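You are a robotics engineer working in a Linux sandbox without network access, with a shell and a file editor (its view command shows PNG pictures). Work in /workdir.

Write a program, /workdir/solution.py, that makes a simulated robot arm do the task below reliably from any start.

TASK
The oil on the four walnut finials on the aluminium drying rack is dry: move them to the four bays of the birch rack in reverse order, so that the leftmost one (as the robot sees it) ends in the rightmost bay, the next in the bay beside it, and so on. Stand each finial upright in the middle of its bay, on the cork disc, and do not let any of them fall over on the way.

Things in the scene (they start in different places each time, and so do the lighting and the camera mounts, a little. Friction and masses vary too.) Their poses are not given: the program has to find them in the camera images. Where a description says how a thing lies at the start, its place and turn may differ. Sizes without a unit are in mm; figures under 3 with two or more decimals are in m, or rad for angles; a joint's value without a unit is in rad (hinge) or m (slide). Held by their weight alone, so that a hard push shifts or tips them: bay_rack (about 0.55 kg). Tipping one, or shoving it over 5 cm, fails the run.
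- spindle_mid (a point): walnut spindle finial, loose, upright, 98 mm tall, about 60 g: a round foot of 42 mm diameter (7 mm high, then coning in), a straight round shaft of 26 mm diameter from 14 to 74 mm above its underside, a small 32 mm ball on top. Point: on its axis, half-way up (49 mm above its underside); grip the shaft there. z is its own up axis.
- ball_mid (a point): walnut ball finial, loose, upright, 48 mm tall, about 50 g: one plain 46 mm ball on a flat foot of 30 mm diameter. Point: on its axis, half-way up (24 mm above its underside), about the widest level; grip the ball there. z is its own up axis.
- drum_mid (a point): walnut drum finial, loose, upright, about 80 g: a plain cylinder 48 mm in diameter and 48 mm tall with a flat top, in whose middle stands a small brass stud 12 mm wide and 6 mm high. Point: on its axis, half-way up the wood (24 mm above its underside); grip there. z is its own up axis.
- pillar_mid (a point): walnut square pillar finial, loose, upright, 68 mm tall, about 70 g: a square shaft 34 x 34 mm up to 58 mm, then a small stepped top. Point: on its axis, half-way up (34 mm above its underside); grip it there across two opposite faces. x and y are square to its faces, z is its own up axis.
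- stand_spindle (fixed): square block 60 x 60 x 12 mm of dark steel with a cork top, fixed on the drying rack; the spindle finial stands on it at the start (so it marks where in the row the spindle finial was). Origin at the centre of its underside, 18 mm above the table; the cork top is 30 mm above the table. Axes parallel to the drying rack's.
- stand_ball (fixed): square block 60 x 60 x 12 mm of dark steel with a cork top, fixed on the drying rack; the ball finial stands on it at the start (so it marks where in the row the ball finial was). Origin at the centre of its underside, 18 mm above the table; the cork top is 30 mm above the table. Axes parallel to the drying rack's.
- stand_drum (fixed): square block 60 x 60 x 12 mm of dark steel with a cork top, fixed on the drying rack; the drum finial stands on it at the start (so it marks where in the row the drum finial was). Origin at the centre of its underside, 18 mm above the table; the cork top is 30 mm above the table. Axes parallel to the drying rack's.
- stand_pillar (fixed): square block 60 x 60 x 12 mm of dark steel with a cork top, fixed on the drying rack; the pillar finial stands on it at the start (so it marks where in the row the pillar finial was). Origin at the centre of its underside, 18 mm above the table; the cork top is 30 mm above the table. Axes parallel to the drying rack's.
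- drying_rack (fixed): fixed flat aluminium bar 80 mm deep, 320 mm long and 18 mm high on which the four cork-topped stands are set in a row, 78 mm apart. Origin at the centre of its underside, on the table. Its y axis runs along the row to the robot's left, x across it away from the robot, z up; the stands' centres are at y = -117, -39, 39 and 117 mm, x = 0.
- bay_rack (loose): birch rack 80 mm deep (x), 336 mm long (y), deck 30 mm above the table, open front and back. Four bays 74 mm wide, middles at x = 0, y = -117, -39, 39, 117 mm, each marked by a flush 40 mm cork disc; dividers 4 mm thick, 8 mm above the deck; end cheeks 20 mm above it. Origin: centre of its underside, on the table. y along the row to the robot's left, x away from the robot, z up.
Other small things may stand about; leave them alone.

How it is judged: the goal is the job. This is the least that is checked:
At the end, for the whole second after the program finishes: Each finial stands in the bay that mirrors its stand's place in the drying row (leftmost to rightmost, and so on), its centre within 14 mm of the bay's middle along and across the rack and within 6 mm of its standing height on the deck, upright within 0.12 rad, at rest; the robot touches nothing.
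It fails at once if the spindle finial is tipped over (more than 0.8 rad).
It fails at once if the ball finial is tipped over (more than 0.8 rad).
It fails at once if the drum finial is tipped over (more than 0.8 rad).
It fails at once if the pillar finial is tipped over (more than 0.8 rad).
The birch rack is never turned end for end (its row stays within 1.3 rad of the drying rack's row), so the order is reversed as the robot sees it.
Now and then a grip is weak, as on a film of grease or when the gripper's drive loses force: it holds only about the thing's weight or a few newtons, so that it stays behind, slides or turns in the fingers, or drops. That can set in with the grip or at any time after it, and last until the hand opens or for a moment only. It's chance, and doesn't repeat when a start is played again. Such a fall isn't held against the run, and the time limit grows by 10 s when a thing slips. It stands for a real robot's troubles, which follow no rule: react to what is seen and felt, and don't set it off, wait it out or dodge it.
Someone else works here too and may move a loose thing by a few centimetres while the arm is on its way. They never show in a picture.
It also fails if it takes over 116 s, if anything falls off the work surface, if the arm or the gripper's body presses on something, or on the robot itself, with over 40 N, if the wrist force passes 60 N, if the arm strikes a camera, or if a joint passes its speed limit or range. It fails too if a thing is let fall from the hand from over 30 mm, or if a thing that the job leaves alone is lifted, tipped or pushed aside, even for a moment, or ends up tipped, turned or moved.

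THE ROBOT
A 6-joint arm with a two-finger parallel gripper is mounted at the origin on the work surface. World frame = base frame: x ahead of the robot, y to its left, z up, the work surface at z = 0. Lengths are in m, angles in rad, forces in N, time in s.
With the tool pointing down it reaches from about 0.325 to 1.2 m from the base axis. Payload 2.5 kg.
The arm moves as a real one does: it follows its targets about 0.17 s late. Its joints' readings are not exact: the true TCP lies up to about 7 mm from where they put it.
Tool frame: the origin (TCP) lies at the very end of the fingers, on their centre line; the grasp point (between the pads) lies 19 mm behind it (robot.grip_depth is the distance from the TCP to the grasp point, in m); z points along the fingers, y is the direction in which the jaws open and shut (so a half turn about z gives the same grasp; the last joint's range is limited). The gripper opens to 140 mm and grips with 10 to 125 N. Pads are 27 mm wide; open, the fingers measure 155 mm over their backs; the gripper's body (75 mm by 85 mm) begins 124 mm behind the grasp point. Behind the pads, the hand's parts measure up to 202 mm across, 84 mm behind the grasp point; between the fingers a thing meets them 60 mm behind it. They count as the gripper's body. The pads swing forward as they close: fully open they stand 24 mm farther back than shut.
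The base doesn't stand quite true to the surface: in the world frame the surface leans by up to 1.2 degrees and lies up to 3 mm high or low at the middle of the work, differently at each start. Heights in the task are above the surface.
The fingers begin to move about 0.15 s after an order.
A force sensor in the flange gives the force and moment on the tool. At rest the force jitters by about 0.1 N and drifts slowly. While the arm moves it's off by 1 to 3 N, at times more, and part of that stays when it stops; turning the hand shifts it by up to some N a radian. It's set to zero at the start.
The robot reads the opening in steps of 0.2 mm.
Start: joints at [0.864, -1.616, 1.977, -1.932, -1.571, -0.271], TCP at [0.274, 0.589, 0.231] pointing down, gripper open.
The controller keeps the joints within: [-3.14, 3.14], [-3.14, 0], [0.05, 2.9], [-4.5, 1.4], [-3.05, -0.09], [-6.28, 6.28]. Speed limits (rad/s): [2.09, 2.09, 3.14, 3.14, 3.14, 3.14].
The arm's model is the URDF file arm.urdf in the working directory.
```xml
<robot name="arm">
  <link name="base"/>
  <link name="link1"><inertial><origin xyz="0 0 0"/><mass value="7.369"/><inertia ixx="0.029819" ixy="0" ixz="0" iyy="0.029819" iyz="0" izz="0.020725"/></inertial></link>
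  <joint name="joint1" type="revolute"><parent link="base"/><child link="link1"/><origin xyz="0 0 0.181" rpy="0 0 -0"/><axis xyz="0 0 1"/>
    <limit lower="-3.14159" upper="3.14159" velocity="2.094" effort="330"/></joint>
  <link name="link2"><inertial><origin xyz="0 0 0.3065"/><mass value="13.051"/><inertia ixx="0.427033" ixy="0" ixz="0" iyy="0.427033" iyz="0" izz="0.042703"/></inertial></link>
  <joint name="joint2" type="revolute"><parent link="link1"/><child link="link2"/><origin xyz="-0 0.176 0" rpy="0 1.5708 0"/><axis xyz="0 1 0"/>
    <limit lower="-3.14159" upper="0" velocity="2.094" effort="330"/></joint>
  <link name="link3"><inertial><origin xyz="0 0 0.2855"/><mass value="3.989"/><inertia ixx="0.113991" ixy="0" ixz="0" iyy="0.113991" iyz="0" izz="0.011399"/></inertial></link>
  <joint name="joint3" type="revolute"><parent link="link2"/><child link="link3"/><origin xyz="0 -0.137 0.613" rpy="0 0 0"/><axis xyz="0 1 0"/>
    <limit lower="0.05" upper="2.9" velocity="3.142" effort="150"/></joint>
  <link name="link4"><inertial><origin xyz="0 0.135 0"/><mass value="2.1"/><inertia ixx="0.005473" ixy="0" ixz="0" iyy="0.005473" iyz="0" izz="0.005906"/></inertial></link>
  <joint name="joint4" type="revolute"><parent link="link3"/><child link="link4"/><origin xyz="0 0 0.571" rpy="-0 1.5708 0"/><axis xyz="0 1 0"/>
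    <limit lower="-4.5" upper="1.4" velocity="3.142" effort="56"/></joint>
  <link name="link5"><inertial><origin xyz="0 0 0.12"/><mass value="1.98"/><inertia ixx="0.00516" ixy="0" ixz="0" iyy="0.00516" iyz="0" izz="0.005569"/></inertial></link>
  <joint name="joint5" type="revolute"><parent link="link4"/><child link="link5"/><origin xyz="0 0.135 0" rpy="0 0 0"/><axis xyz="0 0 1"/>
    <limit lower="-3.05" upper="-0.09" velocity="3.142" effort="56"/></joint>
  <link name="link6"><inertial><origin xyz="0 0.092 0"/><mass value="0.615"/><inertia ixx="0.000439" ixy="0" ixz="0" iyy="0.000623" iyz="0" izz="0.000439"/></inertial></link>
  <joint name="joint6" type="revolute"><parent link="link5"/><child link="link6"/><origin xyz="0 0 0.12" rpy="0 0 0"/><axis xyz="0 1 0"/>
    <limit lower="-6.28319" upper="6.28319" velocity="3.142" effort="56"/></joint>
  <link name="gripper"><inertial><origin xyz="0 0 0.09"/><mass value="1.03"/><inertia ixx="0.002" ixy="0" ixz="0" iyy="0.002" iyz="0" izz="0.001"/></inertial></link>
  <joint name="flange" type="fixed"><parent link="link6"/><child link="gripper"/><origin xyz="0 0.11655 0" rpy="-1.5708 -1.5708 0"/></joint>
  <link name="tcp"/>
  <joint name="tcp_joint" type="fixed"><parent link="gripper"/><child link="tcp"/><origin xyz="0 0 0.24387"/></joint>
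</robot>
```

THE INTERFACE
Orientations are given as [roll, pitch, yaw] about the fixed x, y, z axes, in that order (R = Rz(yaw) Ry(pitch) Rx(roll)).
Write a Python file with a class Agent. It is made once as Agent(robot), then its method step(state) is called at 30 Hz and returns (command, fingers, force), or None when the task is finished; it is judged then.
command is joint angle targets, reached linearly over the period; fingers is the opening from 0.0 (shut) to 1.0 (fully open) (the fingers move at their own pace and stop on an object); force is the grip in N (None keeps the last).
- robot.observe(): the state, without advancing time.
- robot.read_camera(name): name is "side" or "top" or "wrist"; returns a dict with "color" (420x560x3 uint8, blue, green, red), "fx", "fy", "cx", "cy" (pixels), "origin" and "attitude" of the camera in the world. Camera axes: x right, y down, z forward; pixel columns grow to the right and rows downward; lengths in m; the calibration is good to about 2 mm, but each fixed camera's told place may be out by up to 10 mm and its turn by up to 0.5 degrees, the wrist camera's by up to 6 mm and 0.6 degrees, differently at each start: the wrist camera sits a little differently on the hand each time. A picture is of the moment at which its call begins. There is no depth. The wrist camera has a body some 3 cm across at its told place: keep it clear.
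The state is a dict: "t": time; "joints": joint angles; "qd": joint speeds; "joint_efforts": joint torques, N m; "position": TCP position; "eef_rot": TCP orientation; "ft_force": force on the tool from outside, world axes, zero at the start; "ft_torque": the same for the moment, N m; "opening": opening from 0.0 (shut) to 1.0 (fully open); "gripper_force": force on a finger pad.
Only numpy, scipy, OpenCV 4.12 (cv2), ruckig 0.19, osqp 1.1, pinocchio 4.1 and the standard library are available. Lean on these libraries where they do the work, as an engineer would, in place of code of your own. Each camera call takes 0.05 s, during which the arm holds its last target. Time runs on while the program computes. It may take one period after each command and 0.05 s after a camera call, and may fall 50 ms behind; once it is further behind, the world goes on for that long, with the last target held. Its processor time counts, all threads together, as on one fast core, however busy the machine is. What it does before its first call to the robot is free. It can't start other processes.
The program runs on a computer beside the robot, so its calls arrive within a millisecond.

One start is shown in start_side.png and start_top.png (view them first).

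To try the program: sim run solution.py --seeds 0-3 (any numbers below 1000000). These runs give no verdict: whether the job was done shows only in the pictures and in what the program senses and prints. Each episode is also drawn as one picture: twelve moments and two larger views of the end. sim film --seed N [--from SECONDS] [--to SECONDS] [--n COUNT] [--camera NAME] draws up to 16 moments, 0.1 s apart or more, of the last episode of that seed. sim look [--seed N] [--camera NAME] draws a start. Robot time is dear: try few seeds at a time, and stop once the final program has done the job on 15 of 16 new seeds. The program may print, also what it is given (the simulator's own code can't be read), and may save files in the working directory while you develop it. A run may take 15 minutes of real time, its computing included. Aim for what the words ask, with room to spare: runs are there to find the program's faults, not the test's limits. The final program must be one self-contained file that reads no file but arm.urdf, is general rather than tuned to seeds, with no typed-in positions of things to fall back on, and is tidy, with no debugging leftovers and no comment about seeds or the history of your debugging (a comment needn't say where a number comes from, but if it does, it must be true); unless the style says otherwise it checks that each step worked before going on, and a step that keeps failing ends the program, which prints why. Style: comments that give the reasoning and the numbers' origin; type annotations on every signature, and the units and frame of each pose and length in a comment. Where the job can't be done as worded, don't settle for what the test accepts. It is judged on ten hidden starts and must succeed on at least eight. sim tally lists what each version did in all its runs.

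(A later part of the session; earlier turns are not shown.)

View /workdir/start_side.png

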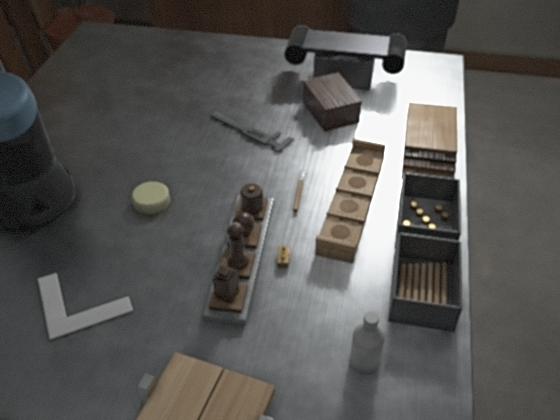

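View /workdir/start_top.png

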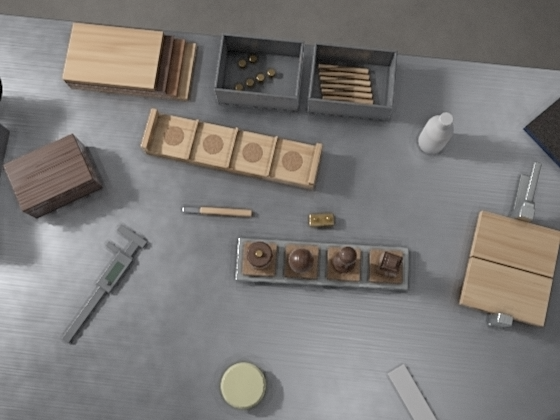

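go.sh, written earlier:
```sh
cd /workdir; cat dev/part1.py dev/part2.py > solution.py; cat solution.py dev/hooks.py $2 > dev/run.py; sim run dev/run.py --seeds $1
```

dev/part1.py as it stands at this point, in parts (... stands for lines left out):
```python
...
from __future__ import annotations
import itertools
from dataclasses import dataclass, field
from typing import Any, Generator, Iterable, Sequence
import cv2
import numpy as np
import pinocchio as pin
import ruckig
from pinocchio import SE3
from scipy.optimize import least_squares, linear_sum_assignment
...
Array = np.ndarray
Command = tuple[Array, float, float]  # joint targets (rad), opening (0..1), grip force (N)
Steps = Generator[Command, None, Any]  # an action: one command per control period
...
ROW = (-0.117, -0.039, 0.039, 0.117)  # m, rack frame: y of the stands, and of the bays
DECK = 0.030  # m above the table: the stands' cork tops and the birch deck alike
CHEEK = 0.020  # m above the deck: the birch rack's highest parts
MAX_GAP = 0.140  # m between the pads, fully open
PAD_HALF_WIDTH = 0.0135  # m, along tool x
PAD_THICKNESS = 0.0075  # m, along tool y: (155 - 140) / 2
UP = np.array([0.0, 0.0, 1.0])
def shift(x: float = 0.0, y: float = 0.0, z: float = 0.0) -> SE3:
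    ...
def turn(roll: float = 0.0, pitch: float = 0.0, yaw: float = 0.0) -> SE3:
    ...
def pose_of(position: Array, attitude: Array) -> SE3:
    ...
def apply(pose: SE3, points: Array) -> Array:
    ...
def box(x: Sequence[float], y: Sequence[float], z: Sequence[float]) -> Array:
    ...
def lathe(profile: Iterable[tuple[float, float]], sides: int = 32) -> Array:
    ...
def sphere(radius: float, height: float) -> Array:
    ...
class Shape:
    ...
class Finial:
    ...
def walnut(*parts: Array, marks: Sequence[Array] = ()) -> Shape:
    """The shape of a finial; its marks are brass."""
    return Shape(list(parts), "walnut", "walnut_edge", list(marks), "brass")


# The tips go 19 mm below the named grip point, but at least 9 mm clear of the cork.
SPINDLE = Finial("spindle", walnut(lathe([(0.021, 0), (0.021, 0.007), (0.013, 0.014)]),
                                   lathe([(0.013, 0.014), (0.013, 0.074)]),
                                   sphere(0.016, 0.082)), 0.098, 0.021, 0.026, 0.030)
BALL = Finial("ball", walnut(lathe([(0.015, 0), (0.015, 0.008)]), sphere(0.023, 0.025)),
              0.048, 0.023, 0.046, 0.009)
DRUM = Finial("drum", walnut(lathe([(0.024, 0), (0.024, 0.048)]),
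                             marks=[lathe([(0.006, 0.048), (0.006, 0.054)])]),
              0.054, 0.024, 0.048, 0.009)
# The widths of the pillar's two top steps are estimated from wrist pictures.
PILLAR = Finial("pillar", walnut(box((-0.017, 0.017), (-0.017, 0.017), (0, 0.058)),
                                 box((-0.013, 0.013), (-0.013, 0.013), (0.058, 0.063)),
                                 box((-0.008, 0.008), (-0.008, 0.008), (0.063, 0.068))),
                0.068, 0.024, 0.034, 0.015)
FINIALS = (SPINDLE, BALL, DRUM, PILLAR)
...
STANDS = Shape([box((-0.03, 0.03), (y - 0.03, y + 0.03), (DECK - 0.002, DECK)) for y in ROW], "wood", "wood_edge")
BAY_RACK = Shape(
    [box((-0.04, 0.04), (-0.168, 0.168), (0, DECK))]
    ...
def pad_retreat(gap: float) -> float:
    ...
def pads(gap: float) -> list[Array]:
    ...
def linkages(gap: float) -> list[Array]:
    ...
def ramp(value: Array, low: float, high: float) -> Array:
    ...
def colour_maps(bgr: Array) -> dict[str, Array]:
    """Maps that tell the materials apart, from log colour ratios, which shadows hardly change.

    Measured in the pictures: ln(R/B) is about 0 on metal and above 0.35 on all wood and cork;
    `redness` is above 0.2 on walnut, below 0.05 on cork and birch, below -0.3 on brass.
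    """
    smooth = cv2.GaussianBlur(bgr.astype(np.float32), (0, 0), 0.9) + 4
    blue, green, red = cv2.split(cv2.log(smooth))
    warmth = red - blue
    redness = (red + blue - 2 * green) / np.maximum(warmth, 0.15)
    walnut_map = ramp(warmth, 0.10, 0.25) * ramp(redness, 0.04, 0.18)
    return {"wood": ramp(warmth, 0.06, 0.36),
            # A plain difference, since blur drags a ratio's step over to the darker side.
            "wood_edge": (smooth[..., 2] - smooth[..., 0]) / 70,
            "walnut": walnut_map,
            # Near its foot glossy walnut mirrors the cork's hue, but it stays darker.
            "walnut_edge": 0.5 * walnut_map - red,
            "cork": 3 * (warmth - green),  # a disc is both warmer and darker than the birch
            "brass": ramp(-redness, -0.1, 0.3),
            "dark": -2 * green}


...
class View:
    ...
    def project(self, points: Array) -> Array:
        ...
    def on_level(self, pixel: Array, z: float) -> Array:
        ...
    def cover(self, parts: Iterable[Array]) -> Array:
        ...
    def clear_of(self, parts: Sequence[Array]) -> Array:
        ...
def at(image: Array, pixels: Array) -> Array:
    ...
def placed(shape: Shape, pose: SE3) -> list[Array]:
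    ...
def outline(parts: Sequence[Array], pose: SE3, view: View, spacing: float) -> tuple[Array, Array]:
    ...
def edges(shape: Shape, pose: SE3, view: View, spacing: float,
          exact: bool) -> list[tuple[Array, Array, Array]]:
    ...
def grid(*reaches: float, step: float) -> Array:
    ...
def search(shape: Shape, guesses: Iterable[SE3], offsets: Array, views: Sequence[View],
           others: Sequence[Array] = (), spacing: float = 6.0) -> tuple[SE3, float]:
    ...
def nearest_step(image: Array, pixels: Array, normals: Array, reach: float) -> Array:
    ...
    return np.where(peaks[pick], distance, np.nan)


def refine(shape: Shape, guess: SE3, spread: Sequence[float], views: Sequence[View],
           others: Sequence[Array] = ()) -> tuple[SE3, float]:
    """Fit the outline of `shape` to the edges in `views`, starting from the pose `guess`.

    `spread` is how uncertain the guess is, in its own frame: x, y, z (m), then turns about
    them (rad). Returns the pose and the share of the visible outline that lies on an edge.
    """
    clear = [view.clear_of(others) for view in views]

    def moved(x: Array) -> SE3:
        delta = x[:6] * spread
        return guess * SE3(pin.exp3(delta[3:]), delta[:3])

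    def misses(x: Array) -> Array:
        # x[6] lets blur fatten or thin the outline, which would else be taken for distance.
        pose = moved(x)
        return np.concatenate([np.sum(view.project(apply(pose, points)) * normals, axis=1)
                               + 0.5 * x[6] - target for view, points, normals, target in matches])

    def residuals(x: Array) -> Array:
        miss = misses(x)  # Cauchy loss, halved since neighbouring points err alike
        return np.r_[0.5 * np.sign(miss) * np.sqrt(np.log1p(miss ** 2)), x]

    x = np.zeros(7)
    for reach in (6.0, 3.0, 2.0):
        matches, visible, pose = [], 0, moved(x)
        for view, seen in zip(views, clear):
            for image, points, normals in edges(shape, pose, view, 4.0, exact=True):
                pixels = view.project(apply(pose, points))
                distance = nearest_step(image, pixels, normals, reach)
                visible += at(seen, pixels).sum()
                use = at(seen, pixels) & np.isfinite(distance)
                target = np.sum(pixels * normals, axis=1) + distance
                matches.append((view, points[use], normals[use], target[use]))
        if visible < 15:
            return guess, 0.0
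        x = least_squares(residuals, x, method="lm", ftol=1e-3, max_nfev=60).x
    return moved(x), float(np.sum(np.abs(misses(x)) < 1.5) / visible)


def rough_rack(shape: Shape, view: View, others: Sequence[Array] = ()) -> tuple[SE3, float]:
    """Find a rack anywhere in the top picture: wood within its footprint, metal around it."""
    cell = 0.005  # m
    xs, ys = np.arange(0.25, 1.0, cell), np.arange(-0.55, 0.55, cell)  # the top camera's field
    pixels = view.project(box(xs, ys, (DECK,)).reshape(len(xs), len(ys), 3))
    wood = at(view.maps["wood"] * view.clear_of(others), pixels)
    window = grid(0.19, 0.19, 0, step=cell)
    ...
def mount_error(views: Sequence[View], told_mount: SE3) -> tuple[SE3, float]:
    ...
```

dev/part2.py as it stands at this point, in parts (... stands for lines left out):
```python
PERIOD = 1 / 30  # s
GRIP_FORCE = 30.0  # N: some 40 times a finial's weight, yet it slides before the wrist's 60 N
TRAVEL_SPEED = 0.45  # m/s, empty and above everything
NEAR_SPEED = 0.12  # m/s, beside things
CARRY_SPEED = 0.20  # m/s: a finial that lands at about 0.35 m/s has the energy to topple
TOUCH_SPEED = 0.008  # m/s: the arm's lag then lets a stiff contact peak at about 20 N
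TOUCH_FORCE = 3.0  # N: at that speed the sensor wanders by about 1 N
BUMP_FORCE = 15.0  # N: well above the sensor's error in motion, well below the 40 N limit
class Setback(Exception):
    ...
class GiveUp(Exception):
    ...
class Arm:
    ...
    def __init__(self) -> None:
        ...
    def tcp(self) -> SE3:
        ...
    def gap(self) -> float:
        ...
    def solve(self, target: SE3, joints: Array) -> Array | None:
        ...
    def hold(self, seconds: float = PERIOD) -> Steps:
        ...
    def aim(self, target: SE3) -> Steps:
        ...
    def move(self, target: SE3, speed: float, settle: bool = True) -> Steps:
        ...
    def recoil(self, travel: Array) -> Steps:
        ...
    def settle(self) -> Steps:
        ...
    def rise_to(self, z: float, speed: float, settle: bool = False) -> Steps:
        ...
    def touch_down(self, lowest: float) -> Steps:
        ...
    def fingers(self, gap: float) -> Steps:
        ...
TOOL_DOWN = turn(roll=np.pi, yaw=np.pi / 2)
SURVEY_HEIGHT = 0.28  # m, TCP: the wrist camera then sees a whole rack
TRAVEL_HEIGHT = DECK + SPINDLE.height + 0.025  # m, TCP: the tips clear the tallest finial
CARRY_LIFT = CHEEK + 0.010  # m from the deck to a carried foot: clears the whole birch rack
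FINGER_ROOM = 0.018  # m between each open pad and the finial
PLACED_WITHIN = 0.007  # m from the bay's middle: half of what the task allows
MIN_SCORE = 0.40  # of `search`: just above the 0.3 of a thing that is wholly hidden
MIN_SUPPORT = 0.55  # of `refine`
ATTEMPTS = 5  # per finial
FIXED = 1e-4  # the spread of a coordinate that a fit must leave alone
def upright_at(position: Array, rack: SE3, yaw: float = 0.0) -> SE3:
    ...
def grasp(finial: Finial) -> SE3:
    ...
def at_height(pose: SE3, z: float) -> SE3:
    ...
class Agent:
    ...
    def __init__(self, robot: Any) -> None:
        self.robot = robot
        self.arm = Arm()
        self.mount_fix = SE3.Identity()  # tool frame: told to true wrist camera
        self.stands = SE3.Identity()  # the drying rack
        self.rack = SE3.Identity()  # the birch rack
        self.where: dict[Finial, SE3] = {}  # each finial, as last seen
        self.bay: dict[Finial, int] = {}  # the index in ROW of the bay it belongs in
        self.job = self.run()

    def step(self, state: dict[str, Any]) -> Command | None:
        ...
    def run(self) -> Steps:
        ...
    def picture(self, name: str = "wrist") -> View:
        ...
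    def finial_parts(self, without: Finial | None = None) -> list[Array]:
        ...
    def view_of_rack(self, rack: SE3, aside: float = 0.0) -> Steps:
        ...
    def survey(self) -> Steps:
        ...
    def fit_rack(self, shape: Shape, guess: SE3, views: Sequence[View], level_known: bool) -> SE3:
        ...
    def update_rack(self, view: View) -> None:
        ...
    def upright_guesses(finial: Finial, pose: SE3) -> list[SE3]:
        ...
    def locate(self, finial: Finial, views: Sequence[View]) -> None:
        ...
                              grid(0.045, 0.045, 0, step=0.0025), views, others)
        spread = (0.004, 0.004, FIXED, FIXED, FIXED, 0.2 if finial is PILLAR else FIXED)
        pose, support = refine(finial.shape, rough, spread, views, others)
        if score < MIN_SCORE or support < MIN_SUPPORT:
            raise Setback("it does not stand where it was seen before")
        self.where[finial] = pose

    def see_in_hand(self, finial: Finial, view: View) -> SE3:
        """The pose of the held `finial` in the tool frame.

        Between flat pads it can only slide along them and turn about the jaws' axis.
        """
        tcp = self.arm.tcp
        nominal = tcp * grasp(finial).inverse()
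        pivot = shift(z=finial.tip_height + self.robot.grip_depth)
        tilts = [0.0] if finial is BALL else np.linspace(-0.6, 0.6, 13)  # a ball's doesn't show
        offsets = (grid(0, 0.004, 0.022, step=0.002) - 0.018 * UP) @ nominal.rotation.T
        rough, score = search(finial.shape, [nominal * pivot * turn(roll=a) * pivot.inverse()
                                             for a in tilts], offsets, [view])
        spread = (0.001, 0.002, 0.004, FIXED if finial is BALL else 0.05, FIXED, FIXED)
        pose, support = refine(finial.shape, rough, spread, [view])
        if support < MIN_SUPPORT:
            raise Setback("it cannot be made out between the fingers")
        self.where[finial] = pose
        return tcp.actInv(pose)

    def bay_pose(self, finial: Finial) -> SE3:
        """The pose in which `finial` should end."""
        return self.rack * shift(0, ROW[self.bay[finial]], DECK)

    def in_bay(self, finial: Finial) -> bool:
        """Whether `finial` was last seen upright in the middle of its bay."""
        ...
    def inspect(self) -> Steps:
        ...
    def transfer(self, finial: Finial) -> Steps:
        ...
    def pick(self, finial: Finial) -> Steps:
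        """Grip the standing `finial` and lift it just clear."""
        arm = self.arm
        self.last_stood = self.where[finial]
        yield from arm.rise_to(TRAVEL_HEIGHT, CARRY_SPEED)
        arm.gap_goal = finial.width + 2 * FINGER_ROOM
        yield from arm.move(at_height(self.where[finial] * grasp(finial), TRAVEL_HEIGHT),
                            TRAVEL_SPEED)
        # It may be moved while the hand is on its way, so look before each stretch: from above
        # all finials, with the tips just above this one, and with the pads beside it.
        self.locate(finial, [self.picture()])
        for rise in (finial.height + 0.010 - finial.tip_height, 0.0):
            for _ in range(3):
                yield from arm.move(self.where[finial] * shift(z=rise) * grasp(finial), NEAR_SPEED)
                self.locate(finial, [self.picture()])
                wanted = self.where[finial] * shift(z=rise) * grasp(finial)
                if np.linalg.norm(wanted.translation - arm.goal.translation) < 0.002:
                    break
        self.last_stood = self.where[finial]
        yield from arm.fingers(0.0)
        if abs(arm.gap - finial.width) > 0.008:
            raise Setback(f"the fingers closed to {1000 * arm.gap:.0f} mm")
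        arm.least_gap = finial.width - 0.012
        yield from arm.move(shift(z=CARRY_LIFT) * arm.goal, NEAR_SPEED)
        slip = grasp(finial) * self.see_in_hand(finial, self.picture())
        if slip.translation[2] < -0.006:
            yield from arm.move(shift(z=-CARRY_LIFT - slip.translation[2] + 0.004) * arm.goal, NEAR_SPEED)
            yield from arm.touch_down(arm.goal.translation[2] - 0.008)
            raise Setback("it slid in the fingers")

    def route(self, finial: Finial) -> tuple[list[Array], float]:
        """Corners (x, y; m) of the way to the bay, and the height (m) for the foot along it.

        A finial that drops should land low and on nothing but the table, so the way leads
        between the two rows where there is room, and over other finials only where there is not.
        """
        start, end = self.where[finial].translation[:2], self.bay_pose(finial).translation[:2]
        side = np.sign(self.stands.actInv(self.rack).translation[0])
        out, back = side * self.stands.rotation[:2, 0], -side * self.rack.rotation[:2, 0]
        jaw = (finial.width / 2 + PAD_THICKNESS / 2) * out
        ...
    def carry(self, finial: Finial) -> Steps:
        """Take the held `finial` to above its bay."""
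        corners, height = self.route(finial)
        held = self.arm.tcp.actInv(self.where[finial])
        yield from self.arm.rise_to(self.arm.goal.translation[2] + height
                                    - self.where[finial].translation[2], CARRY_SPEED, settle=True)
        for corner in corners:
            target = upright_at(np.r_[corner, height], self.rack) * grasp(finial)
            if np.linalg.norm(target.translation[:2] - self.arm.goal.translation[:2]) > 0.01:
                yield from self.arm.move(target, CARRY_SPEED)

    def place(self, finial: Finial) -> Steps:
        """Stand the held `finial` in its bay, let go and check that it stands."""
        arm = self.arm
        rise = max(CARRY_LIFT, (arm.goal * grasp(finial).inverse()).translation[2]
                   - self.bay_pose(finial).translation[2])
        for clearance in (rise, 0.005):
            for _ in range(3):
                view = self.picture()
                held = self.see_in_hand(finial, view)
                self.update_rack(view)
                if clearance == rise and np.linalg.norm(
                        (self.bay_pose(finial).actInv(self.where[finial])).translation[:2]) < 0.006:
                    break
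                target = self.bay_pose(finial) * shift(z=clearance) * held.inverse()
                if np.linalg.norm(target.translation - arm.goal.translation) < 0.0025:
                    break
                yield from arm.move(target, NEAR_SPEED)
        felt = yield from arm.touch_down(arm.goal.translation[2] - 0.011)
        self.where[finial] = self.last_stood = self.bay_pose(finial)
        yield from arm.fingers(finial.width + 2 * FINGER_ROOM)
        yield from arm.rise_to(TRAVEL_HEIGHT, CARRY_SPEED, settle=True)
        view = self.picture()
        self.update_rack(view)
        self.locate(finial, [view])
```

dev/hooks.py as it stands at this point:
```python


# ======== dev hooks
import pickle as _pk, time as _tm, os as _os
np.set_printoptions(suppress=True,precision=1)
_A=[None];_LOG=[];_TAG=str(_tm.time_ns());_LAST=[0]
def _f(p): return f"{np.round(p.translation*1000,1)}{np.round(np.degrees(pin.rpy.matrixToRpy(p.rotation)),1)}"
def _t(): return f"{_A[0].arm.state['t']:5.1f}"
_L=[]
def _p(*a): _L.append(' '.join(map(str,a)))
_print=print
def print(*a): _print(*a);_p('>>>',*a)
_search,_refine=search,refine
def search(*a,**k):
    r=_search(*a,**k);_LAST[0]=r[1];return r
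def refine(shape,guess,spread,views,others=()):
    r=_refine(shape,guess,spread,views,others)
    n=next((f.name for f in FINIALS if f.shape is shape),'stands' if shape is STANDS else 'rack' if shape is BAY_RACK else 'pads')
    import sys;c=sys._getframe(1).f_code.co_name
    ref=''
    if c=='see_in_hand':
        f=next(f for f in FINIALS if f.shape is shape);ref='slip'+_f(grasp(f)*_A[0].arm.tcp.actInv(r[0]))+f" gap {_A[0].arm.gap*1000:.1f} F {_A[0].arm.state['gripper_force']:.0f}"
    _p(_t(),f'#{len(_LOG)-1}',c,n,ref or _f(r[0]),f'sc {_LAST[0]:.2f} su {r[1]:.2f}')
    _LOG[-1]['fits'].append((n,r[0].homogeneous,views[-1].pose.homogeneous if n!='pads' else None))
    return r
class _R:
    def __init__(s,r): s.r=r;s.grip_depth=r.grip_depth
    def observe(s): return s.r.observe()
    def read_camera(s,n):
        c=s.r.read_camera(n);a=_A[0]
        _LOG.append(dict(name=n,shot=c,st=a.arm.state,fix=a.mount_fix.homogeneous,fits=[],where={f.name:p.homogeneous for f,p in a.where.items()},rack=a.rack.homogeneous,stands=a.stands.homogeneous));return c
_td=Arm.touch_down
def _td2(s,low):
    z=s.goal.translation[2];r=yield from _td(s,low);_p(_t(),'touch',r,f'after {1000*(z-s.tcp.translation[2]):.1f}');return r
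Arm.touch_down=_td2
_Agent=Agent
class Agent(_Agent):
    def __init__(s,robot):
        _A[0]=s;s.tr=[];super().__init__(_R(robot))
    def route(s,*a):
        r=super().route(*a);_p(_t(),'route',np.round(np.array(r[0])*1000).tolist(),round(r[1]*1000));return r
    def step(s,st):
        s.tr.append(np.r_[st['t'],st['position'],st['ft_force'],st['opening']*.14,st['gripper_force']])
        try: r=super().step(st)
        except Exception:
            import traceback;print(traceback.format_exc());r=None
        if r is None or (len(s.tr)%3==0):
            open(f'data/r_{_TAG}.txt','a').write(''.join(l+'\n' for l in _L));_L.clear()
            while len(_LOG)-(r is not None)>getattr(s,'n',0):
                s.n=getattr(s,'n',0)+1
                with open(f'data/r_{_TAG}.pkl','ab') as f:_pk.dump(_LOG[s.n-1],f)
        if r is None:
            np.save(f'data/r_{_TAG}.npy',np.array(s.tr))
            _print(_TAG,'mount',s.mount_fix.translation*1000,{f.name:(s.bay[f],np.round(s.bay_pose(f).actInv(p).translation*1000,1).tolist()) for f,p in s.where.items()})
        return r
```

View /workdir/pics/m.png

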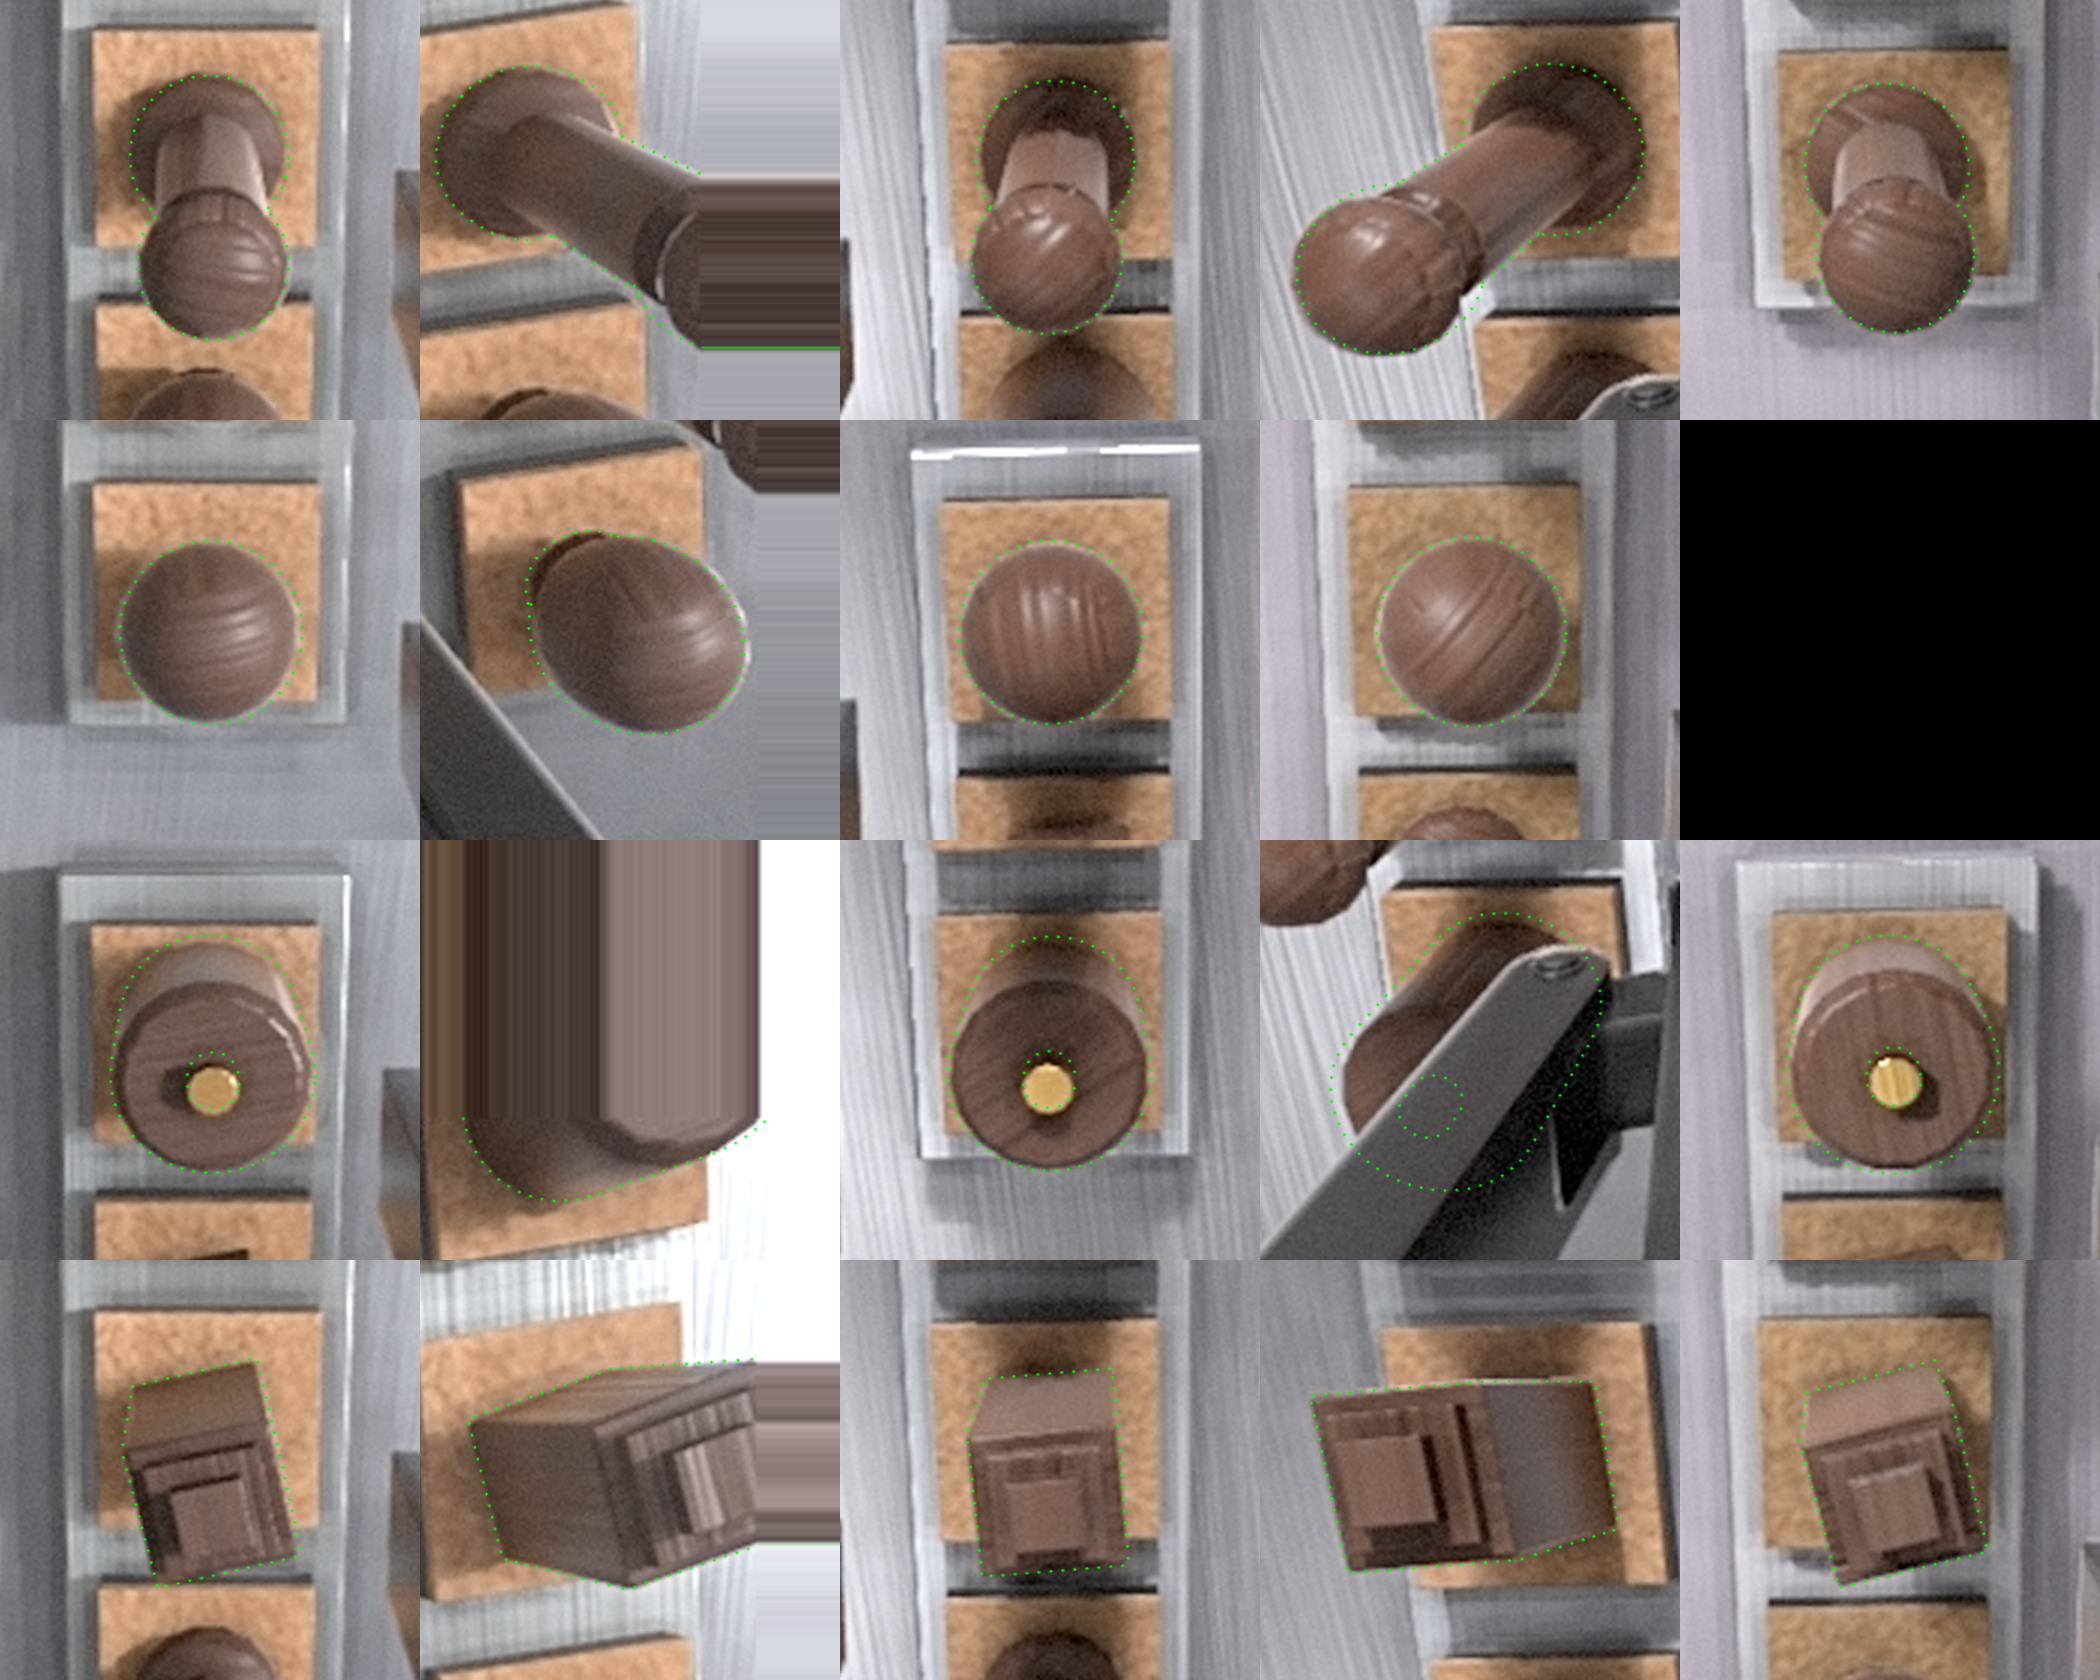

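```bash
cd /workdir; python3 - <<'E'
s=open('dev/part1.py').read()
s=s.replace('''DRUM = Finial("drum", walnut(lathe([(0.024, 0), (0.024, 0.048)]),
                             marks=[lathe([(0.006, 0.048), (0.006, 0.054)])]),
              0.054, 0.024, 0.048, 0.009)''','''# In the pictures the drum is faceted, 47 mm across on average, with a chamfered rim.
DRUM = Finial("drum", walnut(lathe([(0.0235, 0), (0.0235, 0.046), (0.0215, 0.048)]),
                             marks=[lathe([(0.006, 0.054)])]), 0.054, 0.024, 0.047, 0.009)''')
s=s.replace('''            # Near its foot glossy walnut mirrors the cork's hue, but it stays darker.
            "walnut_edge": 0.5 * walnut_map - red,''','''            # Near its foot glossy walnut mirrors the cork's hue, but it stays darker.
            "walnut_edge": 0.5 * walnut_map - 0.7 * red,''')
s=s.replace('"walnut", "walnut_edge"','"walnut_edge", "walnut_edge"')
s=s.replace('''           others: Sequence[Array] = ()) -> tuple[SE3, float]:
    """Fit the outline''','''           others: Sequence[Array] = (), pivot: float = 0.0) -> tuple[SE3, float]:
    """Fit the outline''')
s=s.replace('''then turns about
    them (rad). Returns the pose and the share of the visible outline that lies on an edge.''','''then turns (rad)
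    about those axes through the point `pivot` (m) up its z axis. Returns the pose and the
    share of the visible outline that lies on an edge.''')
s=s.replace("return guess * SE3(pin.exp3(delta[3:]), delta[:3])","return guess * SE3(pin.exp3(delta[3:]), delta[:3] + pivot * UP) * shift(z=-pivot)")
open('dev/part1.py','w').write(s)

s=open('dev/part2.py').read()
a=s.index('    def see_in_hand');b=s.index('    def bay_pose')
s=s[:a]+'''    def see_in_hand(self, finial: Finial, view: View) -> bool:
        """Update `self.held`; return whether the finial has slipped since it was last seen.

        Between flat pads it slides along them with its weight and turns about the jaws' axis.
        """
        tcp = self.arm.tcp
        before = tcp * self.held
        pivot = (finial.tip_height + finial.height) / 2  # the middle of what the pads touch
        spread = (0.001, 0.0005, 0.004, FIXED if finial is BALL else 0.05, FIXED, FIXED)
        pose, support = refine(finial.shape, before, spread, [view], pivot=pivot)
        if support < 0.8:
            tilts = [0.0] if finial is BALL else np.linspace(-0.6, 0.6, 13)  # a ball's doesn't show
            rough, _ = search(finial.shape,
                              [before * shift(z=pivot) * turn(roll=a) * shift(z=-pivot) for a in tilts],
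                              np.outer(np.arange(0.004, -0.045, -0.002), UP), [view])
            other, other_support = refine(finial.shape, rough, spread, [view], pivot=pivot)
            if other_support > support + 0.15:
                pose, support = other, other_support
        change = (before * shift(z=pivot)).actInv(pose * shift(z=pivot))
        # Smaller changes than 4 mm and 0.08 rad are within the fit's own scatter.
        slipped = support > MIN_SUPPORT and (np.linalg.norm(change.translation) > 0.004
                                             or np.linalg.norm(pin.log3(change.rotation)) > 0.08)
        self.where[finial] = pose if slipped else before
        self.held = tcp.actInv(self.where[finial])
        return slipped

'''+s[b:]
a=s.index("        arm.least_gap = finial.width - 0.012");b=s.index('    def route')
s=s[:a]+'''        arm.least_gap = finial.width - 0.012
        # Closing has centred it, and it still stands: its look now is the mark for later slips.
        gripped = arm.tcp * grasp(finial).inverse()
        gripped, _ = refine(finial.shape, gripped, (0.001, 0.003, FIXED, FIXED, FIXED, FIXED),
                            [self.picture()], self.finial_parts(without=finial))
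        self.held = arm.tcp.actInv(gripped)
        yield from arm.move(shift(z=CARRY_LIFT) * arm.goal, NEAR_SPEED)
        if self.see_in_hand(finial, self.picture()):
            yield from self.set_down(finial, gripped)
            raise Setback("it slid in the fingers")

    def set_down(self, finial: Finial, spot: SE3) -> Steps:
        """Lower the held `finial` onto `spot` by feel."""
        arm = self.arm
        yield from arm.move(spot * shift(z=0.005) * self.held.inverse(), NEAR_SPEED)
        yield from arm.touch_down(spot.translation[2] + finial.tip_height - 0.006)

'''+s[b:]
s=s.replace("        held = self.arm.tcp.actInv(self.where[finial])\n","")
a=s.index("        rise = max(CARRY_LIFT");b=s.index("        self.where[finial] = self.last_stood = self.bay_pose")
s=s[:a]+'''        for clearance, tolerance in ((None, 0.006), (0.005, 0.002)):
            for _ in range(3):
                if clearance:
                    yield from arm.move(self.bay_pose(finial) * shift(z=clearance) * self.held.inverse(), NEAR_SPEED)
                view = self.picture()
                self.see_in_hand(finial, view)
                self.update_rack(view)
                error = self.bay_pose(finial).actInv(self.where[finial]).translation
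                if np.linalg.norm(error[:2]) < tolerance:
                    break
                if not clearance:
                    yield from arm.move(self.bay_pose(finial) * shift(z=max(error[2], CARRY_LIFT)) * self.held.inverse(), NEAR_SPEED)
        yield from self.set_down(finial, self.bay_pose(finial))
'''+s[b:]
s=s.replace("        self.job = self.run()","        self.held = SE3.Identity()  # tool frame: the finial in the fingers\n        self.job = self.run()")
open('dev/part2.py','w').write(s)
s=open('dev/hooks.py').read()
s=s.replace("others=()):\n    r=_refine(shape,guess,spread,views,others)","others=(),pivot=0.):\n    r=_refine(shape,guess,spread,views,others,pivot)")
s=s.replace("if c=='see_in_hand':","if c in('see_in_hand','pick'):").replace("'slip'+_f(grasp(f)*_A[0].arm.tcp.actInv(r[0]))","'slip'+_f(grasp(f)*_A[0].arm.tcp.actInv(r[0]))")
s=s.replace("(s.bay[f],np","(int(s.bay[f]),np")
open('dev/hooks.py','w').write(s)
E
bash dev/go.sh 2-2; cat $(ls data/r_*.txt|tail -1)
```

```text
seed 2: ran (73.73 s, 2.44 s of it while the program computed)
  peaks (forces smoothed over 0.04 s; joint_speed as a share of its limit): {'wrist_N': 37.37, 'joint_speed': 0.39}; upsets: ['bay_rack was moved 19 mm at 7.1 s']
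  printed:
    Done: all four finials stand in their bays.
    1799216532524389400 mount [ 2.4 -1.5 -2.7] {'drum': (3, [0.3, -2.0, 0.0]), 'spindle': (2, [-0.4, -1.7, 0.0]), 'pillar': (1, [-0.2, -0.6, -0.0]), 'ball': (0, [0.3, -1.3, -0.0])}
seed 2 drawn, picture: /workdir/pics/film_8_2.png
1 run
  5.9 #4 mount_error pads [-2.4  1.5  2.7][-0.2  0.   0.1] sc 0.65 su 0.99
  5.9 #4 fit_rack stands [546.  -93.7   4.8][ 0.4 -0.1 -5.4] sc 0.84 su 0.88
  5.9 #4 fit_rack rack [677.8 -31.2   6.5][ 0.5 -0.1 -5.9] sc 0.73 su 0.99
  7.2 #5 locate pillar [550.7 -55.5  35.1][ 0.4 -0.1 -2.2] sc 0.53 su 0.98
  8.1 #6 locate pillar [550.6 -55.8  35.1][ 0.4 -0.1 -1.9] sc 0.57 su 0.95
  9.2 #7 locate pillar [550.3 -55.6  35.1][ 0.4 -0.1 -1.8] sc 0.55 su 0.98
  9.6 #8 pick pillar slip[ 0.2  0.3 -0. ][0. 0. 0.] gap 33.3 F 29 sc 0.55 su 0.95
 10.5 #9 see_in_hand pillar slip[ 0.3 -0.4 -1. ][-0.9 -0.  -0. ] gap 33.3 F 29 sc 0.55 su 0.83
 10.5 route [[551.0, -56.0], [674.0, -70.0], [674.0, -70.0]] 67
 12.1 #10 see_in_hand pillar slip[ 0.2 -1.  -0.6][-1.7  0.   0. ] gap 33.3 F 29 sc 0.55 su 0.98
 12.1 #10 fit_rack rack [692.9 -40.3   6.5][ 0.5 -0.1 -5.9] sc 0.53 su 0.97
 12.8 #11 see_in_hand pillar slip[-0.3 -0.8 -0.4][-1.4  0.   0. ] gap 33.3 F 29 sc 0.53 su 0.90
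 12.8 #11 fit_rack rack [692.8 -40.6   6.5][ 0.5 -0.1 -5.9] sc 0.54 su 0.96
 13.6 #12 see_in_hand pillar slip[ 0.7 -0.8 -0.7][-1.4 -0.  -0. ] gap 33.3 F 29 sc 0.54 su 0.90
 13.6 #12 fit_rack rack [692.7 -40.5   6.5][ 0.5 -0.1 -5.9] sc 0.54 su 0.96
 14.6 touch True after 5.1
 16.1 #13 fit_rack rack [693.1 -40.3   6.5][ 0.5 -0.1 -5.9] sc 0.74 su 0.97
 16.1 #13 locate pillar [688.6 -79.6  36.2][ 0.4 -0.1 -6.1] sc 0.78 su 0.91
 17.4 #14 locate spindle [ 540.1 -132.7   34.5][ 0.4 -0.1 -5.4] sc 0.73 su 0.90
 18.0 #15 locate spindle [ 540.2 -132.6   34.5][ 0.4 -0.1 -5.4] sc 0.71 su 0.83
 19.1 #16 locate spindle [ 540.3 -132.2   34.5][ 0.4 -0.1 -5.4] sc 0.58 su 0.65
 19.6 #17 pick spindle slip[ 0.4  0.3 -0. ][0. 0. 0.] gap 29.6 F 29 sc 0.58 su 0.86
 20.4 #18 see_in_hand spindle slip[0.4 0.8 1. ][ 0.5  0.  -0. ] gap 29.6 F 29 sc 0.58 su 0.88
 20.4 route [[541.0, -132.0], [647.0, 3.0], [697.0, -2.0]] 67
 23.3 #19 see_in_hand spindle slip[0.5 0.8 3.6][ 0.5 -0.   0. ] gap 29.6 F 29 sc 0.58 su 0.75
 23.3 #19 see_in_hand spindle slip[0.4 0.8 3.9][ 0.5 -0.   0. ] gap 29.6 F 29 sc 0.47 su 0.77
 23.3 #19 fit_rack rack [693.7 -40.    6.5][ 0.5 -0.1 -5.9] sc 0.53 su 0.95
 24.1 #20 see_in_hand spindle slip[ 0.2 -0.2  1.3][-0.5 -0.   0. ] gap 29.6 F 29 sc 0.53 su 0.88
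 24.1 #20 fit_rack rack [693.6 -40.1   6.5][ 0.5 -0.1 -5.9] sc 0.51 su 0.92
 24.9 touch True after 4.1
 26.3 #21 fit_rack rack [693.8 -40.1   6.5][ 0.5 -0.1 -5.9] sc 0.74 su 0.97
 26.3 #21 locate spindle [696.8  -2.9  36.8][ 0.4 -0.1 -5.4] sc 0.77 su 0.81
 27.4 #22 locate ball [556.5  24.5  35.6][ 0.4 -0.1 -5.4] sc 0.70 su 0.94
 28.5 #23 locate ball [556.2  24.6  35.6][ 0.4 -0.1 -5.4] sc 0.70 su 0.93
 29.4 #24 locate ball [556.1  24.8  35.6][ 0.4 -0.1 -5.4] sc 0.53 su 0.95
 29.9 #25 pick ball slip[ 0.1  0.4 -0. ][-0.  0.  0.] gap 43.2 F 29 sc 0.53 su 0.91
 30.7 #26 see_in_hand ball slip[0.  0.4 1.8][-0.  0.  0.] gap 43.2 F 30 sc 0.53 su 0.79
 30.7 #26 see_in_hand ball slip[0.  0.5 2. ][-0.  0.  0.] gap 43.2 F 30 sc 0.50 su 0.79
 30.7 route [[556.0, 25.0], [632.0, -152.0], [682.0, -157.0]] 67
 33.6 #27 see_in_hand ball slip[0.3 0.2 1.1][-0.  0.  0.] gap 43.2 F 30 sc 0.50 su 0.96
 33.6 #27 fit_rack rack [690.1 -59.3   6.5][ 0.5 -0.1 -5.9] sc 0.42 su 0.68
 34.4 #28 see_in_hand ball slip[-0.3  0.2 -1.2][-0.  0. -0.] gap 43.2 F 30 sc 0.42 su 0.79
 34.4 #28 see_in_hand ball slip[-0.3  0.2 -1.2][-0.  0. -0.] gap 43.2 F 30 sc 0.50 su 0.79
 34.4 #28 fit_rack rack [690.5 -53.4   6.5][ 0.5 -0.1 -5.9] sc 0.43 su 0.78
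 35.3 #29 see_in_hand ball slip[0.2 0.4 1.2][-0.  0.  0.] gap 43.2 F 30 sc 0.43 su 0.81
 35.3 #29 fit_rack rack [690.6 -52.    6.5][ 0.5 -0.1 -5.9] sc 0.43 su 0.81
 36.7 touch True after 6.2
 38.3 #30 fit_rack rack [690.4 -57.9   6.5][ 0.5 -0.1 -5.9] sc 0.48 su 0.71
 38.3 #30 locate ball [ 679.5 -169.8   35.6][ 0.4 -0.1 -5.4] sc 0.57 su 0.96
 39.5 #31 locate drum [ 533.4 -210.7   34. ][ 0.4 -0.1 -5.4] sc 0.66 su 0.87
 40.5 #32 locate drum [ 533.1 -210.3   34. ][ 0.4 -0.1 -5.4] sc 0.67 su 0.79
 41.5 #33 locate drum [ 533.  -209.8   34. ][ 0.4 -0.1 -5.4] sc 0.65 su 0.69
 42.0 #34 pick drum slip[ 0.1  0.5 -0. ][-0. -0. -0.] gap 46.3 F 30 sc 0.65 su 0.68
 42.8 #35 see_in_hand drum slip[ 0.1 -0.6 -0.2][-1.6 -0.  -0. ] gap 46.3 F 30 sc 0.65 su 0.81
 42.8 route [[533.0, -210.0], [653.0, 63.0], [702.0, 58.0]] 67
 46.3 #36 see_in_hand drum slip[ 0.  -0.9 -2.8][-2.5 -0.  -0. ] gap 45.9 F 36 sc 0.65 su 0.58
 46.3 #36 see_in_hand drum slip[-0.  -1.1 -3.2][-2.5 -0.  -0. ] gap 45.9 F 36 sc 0.40 su 0.60
 46.3 #36 fit_rack rack [694.2 -39.9   6.6][ 0.5 -0.1 -5.9] sc 0.41 su 0.91
 47.1 #37 see_in_hand drum slip[ 0.  -1.  -3.8][-2.5 -0.  -0. ] gap 45.9 F 36 sc 0.41 su 0.74
 47.1 #37 see_in_hand drum slip[ 0.  -1.1 -4.2][-2.4 -0.  -0. ] gap 45.9 F 36 sc 0.42 su 0.73
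 47.1 #37 fit_rack rack [694.4 -39.8   6.6][ 0.5 -0.1 -5.9] sc 0.38 su 0.90
 48.9 #38 see_in_hand drum slip[-0.1 -0.7 -3.9][-1.8 -0.  -0. ] gap 45.9 F 39 sc 0.38 su 0.83
 48.9 #38 fit_rack rack [694.1 -39.7   6.6][ 0.5 -0.1 -5.9] sc 0.37 su 0.94
 50.3 touch True after -1.9
 51.8 #39 fit_rack rack [694.7 -39.6   6.6][ 0.5 -0.1 -6. ] sc 0.52 su 0.96
 51.8 #39 locate drum [707.   74.4  37.5][ 0.4 -0.1 -5.4] sc 0.71 su 0.86
 53.0 #40 fit_rack rack [694.4 -39.8   6.5][ 0.5 -0.1 -6. ] sc 0.73 su 1.00
 53.0 #40 locate spindle [697.9  -2.9  36.9][ 0.4 -0.1 -5.4] sc 0.87 su 0.84
 53.0 #40 locate ball [ 681.2 -169.3   35.6][ 0.4 -0.1 -5.4] sc 0.70 su 0.95
 53.0 #40 locate drum [706.9  74.4  37.5][ 0.4 -0.1 -5.4] sc 0.74 su 0.92
 53.0 #40 locate pillar [690.2 -79.5  36.2][ 0.4 -0.1 -5.8] sc 0.72 su 0.95
 54.4 #41 locate ball [ 679.5 -169.7   35.6][ 0.4 -0.1 -5.4] sc 0.63 su 1.00
 55.5 #42 locate ball [ 679.3 -169.5   35.6][ 0.4 -0.1 -5.4] sc 0.60 su 0.97
 56.4 #43 locate ball [ 679.  -169.3   35.6][ 0.4 -0.1 -5.4] sc 0.53 su 0.90
 56.9 #44 pick ball slip[ 0.4  0.2 -0. ][-0.  0.  0.] gap 43.2 F 30 sc 0.53 su 0.92
 57.7 #45 see_in_hand ball slip[ 0.5  0.1 -2.8][-0.  0.  0.] gap 43.2 F 30 sc 0.53 su 0.91
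 57.7 route [[680.0, -169.0], [682.0, -156.0], [682.0, -156.0]] 67
 58.6 #46 see_in_hand ball slip[ 0.5  0.2 -0.9][-0.  0.  0.] gap 43.2 F 30 sc 0.53 su 0.96
 58.6 #46 fit_rack rack [689.9 -61.9   6.5][ 0.5 -0.1 -5.9] sc 0.42 su 0.69
 59.5 #47 see_in_hand ball slip[-0.1  0.1 -3.3][-0.  0.  0.] gap 43.2 F 30 sc 0.42 su 0.74
 59.5 #47 see_in_hand ball slip[-0.   0.  -3.5][-0.  0.  0.] gap 43.2 F 30 sc 0.52 su 0.74
 59.5 #47 fit_rack rack [690.1 -57.6   6.5][ 0.5 -0.1 -6. ] sc 0.43 su 0.78
 60.4 #48 see_in_hand ball slip[ 0.4  0.3 -0.6][-0.  0.  0.] gap 43.2 F 30 sc 0.43 su 0.83
 60.4 #48 fit_rack rack [690.1 -57.7   6.5][ 0.5 -0.1 -6. ] sc 0.43 su 0.81
 61.4 touch True after 4.9
 62.9 #49 fit_rack rack [692.5 -40.1   6.5][ 0.5 -0.1 -5.9] sc 0.49 su 0.93
 62.9 #49 locate ball [ 678.7 -174.1   35.5][ 0.4 -0.1 -5.4] sc 0.66 su 0.96
 63.4 #50 locate ball [ 678.7 -174.3   35.5][ 0.4 -0.1 -5.4] sc 0.67 su 0.94
 64.5 #51 locate ball [ 678.3 -174.2   35.5][ 0.4 -0.1 -5.4] sc 0.62 su 0.95
 65.4 #52 locate ball [ 678.1 -174.    35.5][ 0.4 -0.1 -5.4] sc 0.56 su 0.79
 65.9 #53 pick ball slip[ 0.4  0.4 -0. ][-0.  0.  0.] gap 43.2 F 29 sc 0.56 su 0.88
 66.7 #54 see_in_hand ball slip[-0.   0.3 -2.5][-0.  0.  0.] gap 43.2 F 30 sc 0.56 su 0.77
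 66.7 #54 see_in_hand ball slip[-0.   0.2 -2.7][-0.  0.  0.] gap 43.2 F 30 sc 0.52 su 0.77
 66.7 route [[679.0, -174.0], [680.0, -157.0], [680.0, -157.0]] 67
 67.7 #55 see_in_hand ball slip[ 0.5  0.3 -0.4][-0.  0.  0.] gap 43.2 F 30 sc 0.52 su 0.89
 67.7 #55 fit_rack rack [692.4 -39.8   6.5][ 0.5 -0.1 -5.9] sc 0.48 su 0.94
 68.5 #56 see_in_hand ball slip[0.5 0.1 0.3][-0.  0.  0.] gap 43.2 F 30 sc 0.48 su 0.65
 68.5 #56 see_in_hand ball slip[0.5 0.  0. ][-0.  0.  0.] gap 43.2 F 30 sc 0.31 su 0.62
 68.5 #56 fit_rack rack [692.2 -39.8   6.5][ 0.5 -0.1 -5.9] sc 0.48 su 0.94
 69.5 touch True after 4.6
 71.0 #57 fit_rack rack [692.6 -39.8   6.5][ 0.5 -0.1 -5.9] sc 0.53 su 0.98
 71.0 #57 locate ball [ 680.8 -157.8   35.5][ 0.4 -0.1 -5.4] sc 0.61 su 0.78
 72.3 #58 fit_rack rack [694.6 -39.8   6.5][ 0.5 -0.1 -5.9] sc 0.67 su 1.00
 72.3 #58 locate spindle [697.9  -2.9  36.8][ 0.4 -0.1 -5.4] sc 0.86 su 0.84
 72.3 #58 locate ball [ 682.7 -157.8   35.5][ 0.4 -0.1 -5.4] sc 0.62 su 0.87
 72.3 #58 locate drum [706.6  74.3  37.5][ 0.4 -0.1 -5.4] sc 0.74 su 0.92
 72.3 #58 locate pillar [690.3 -79.4  36.2][ 0.4 -0.1 -6.6] sc 0.70 su 0.93
>>> Done: all four finials stand in their bays.
```

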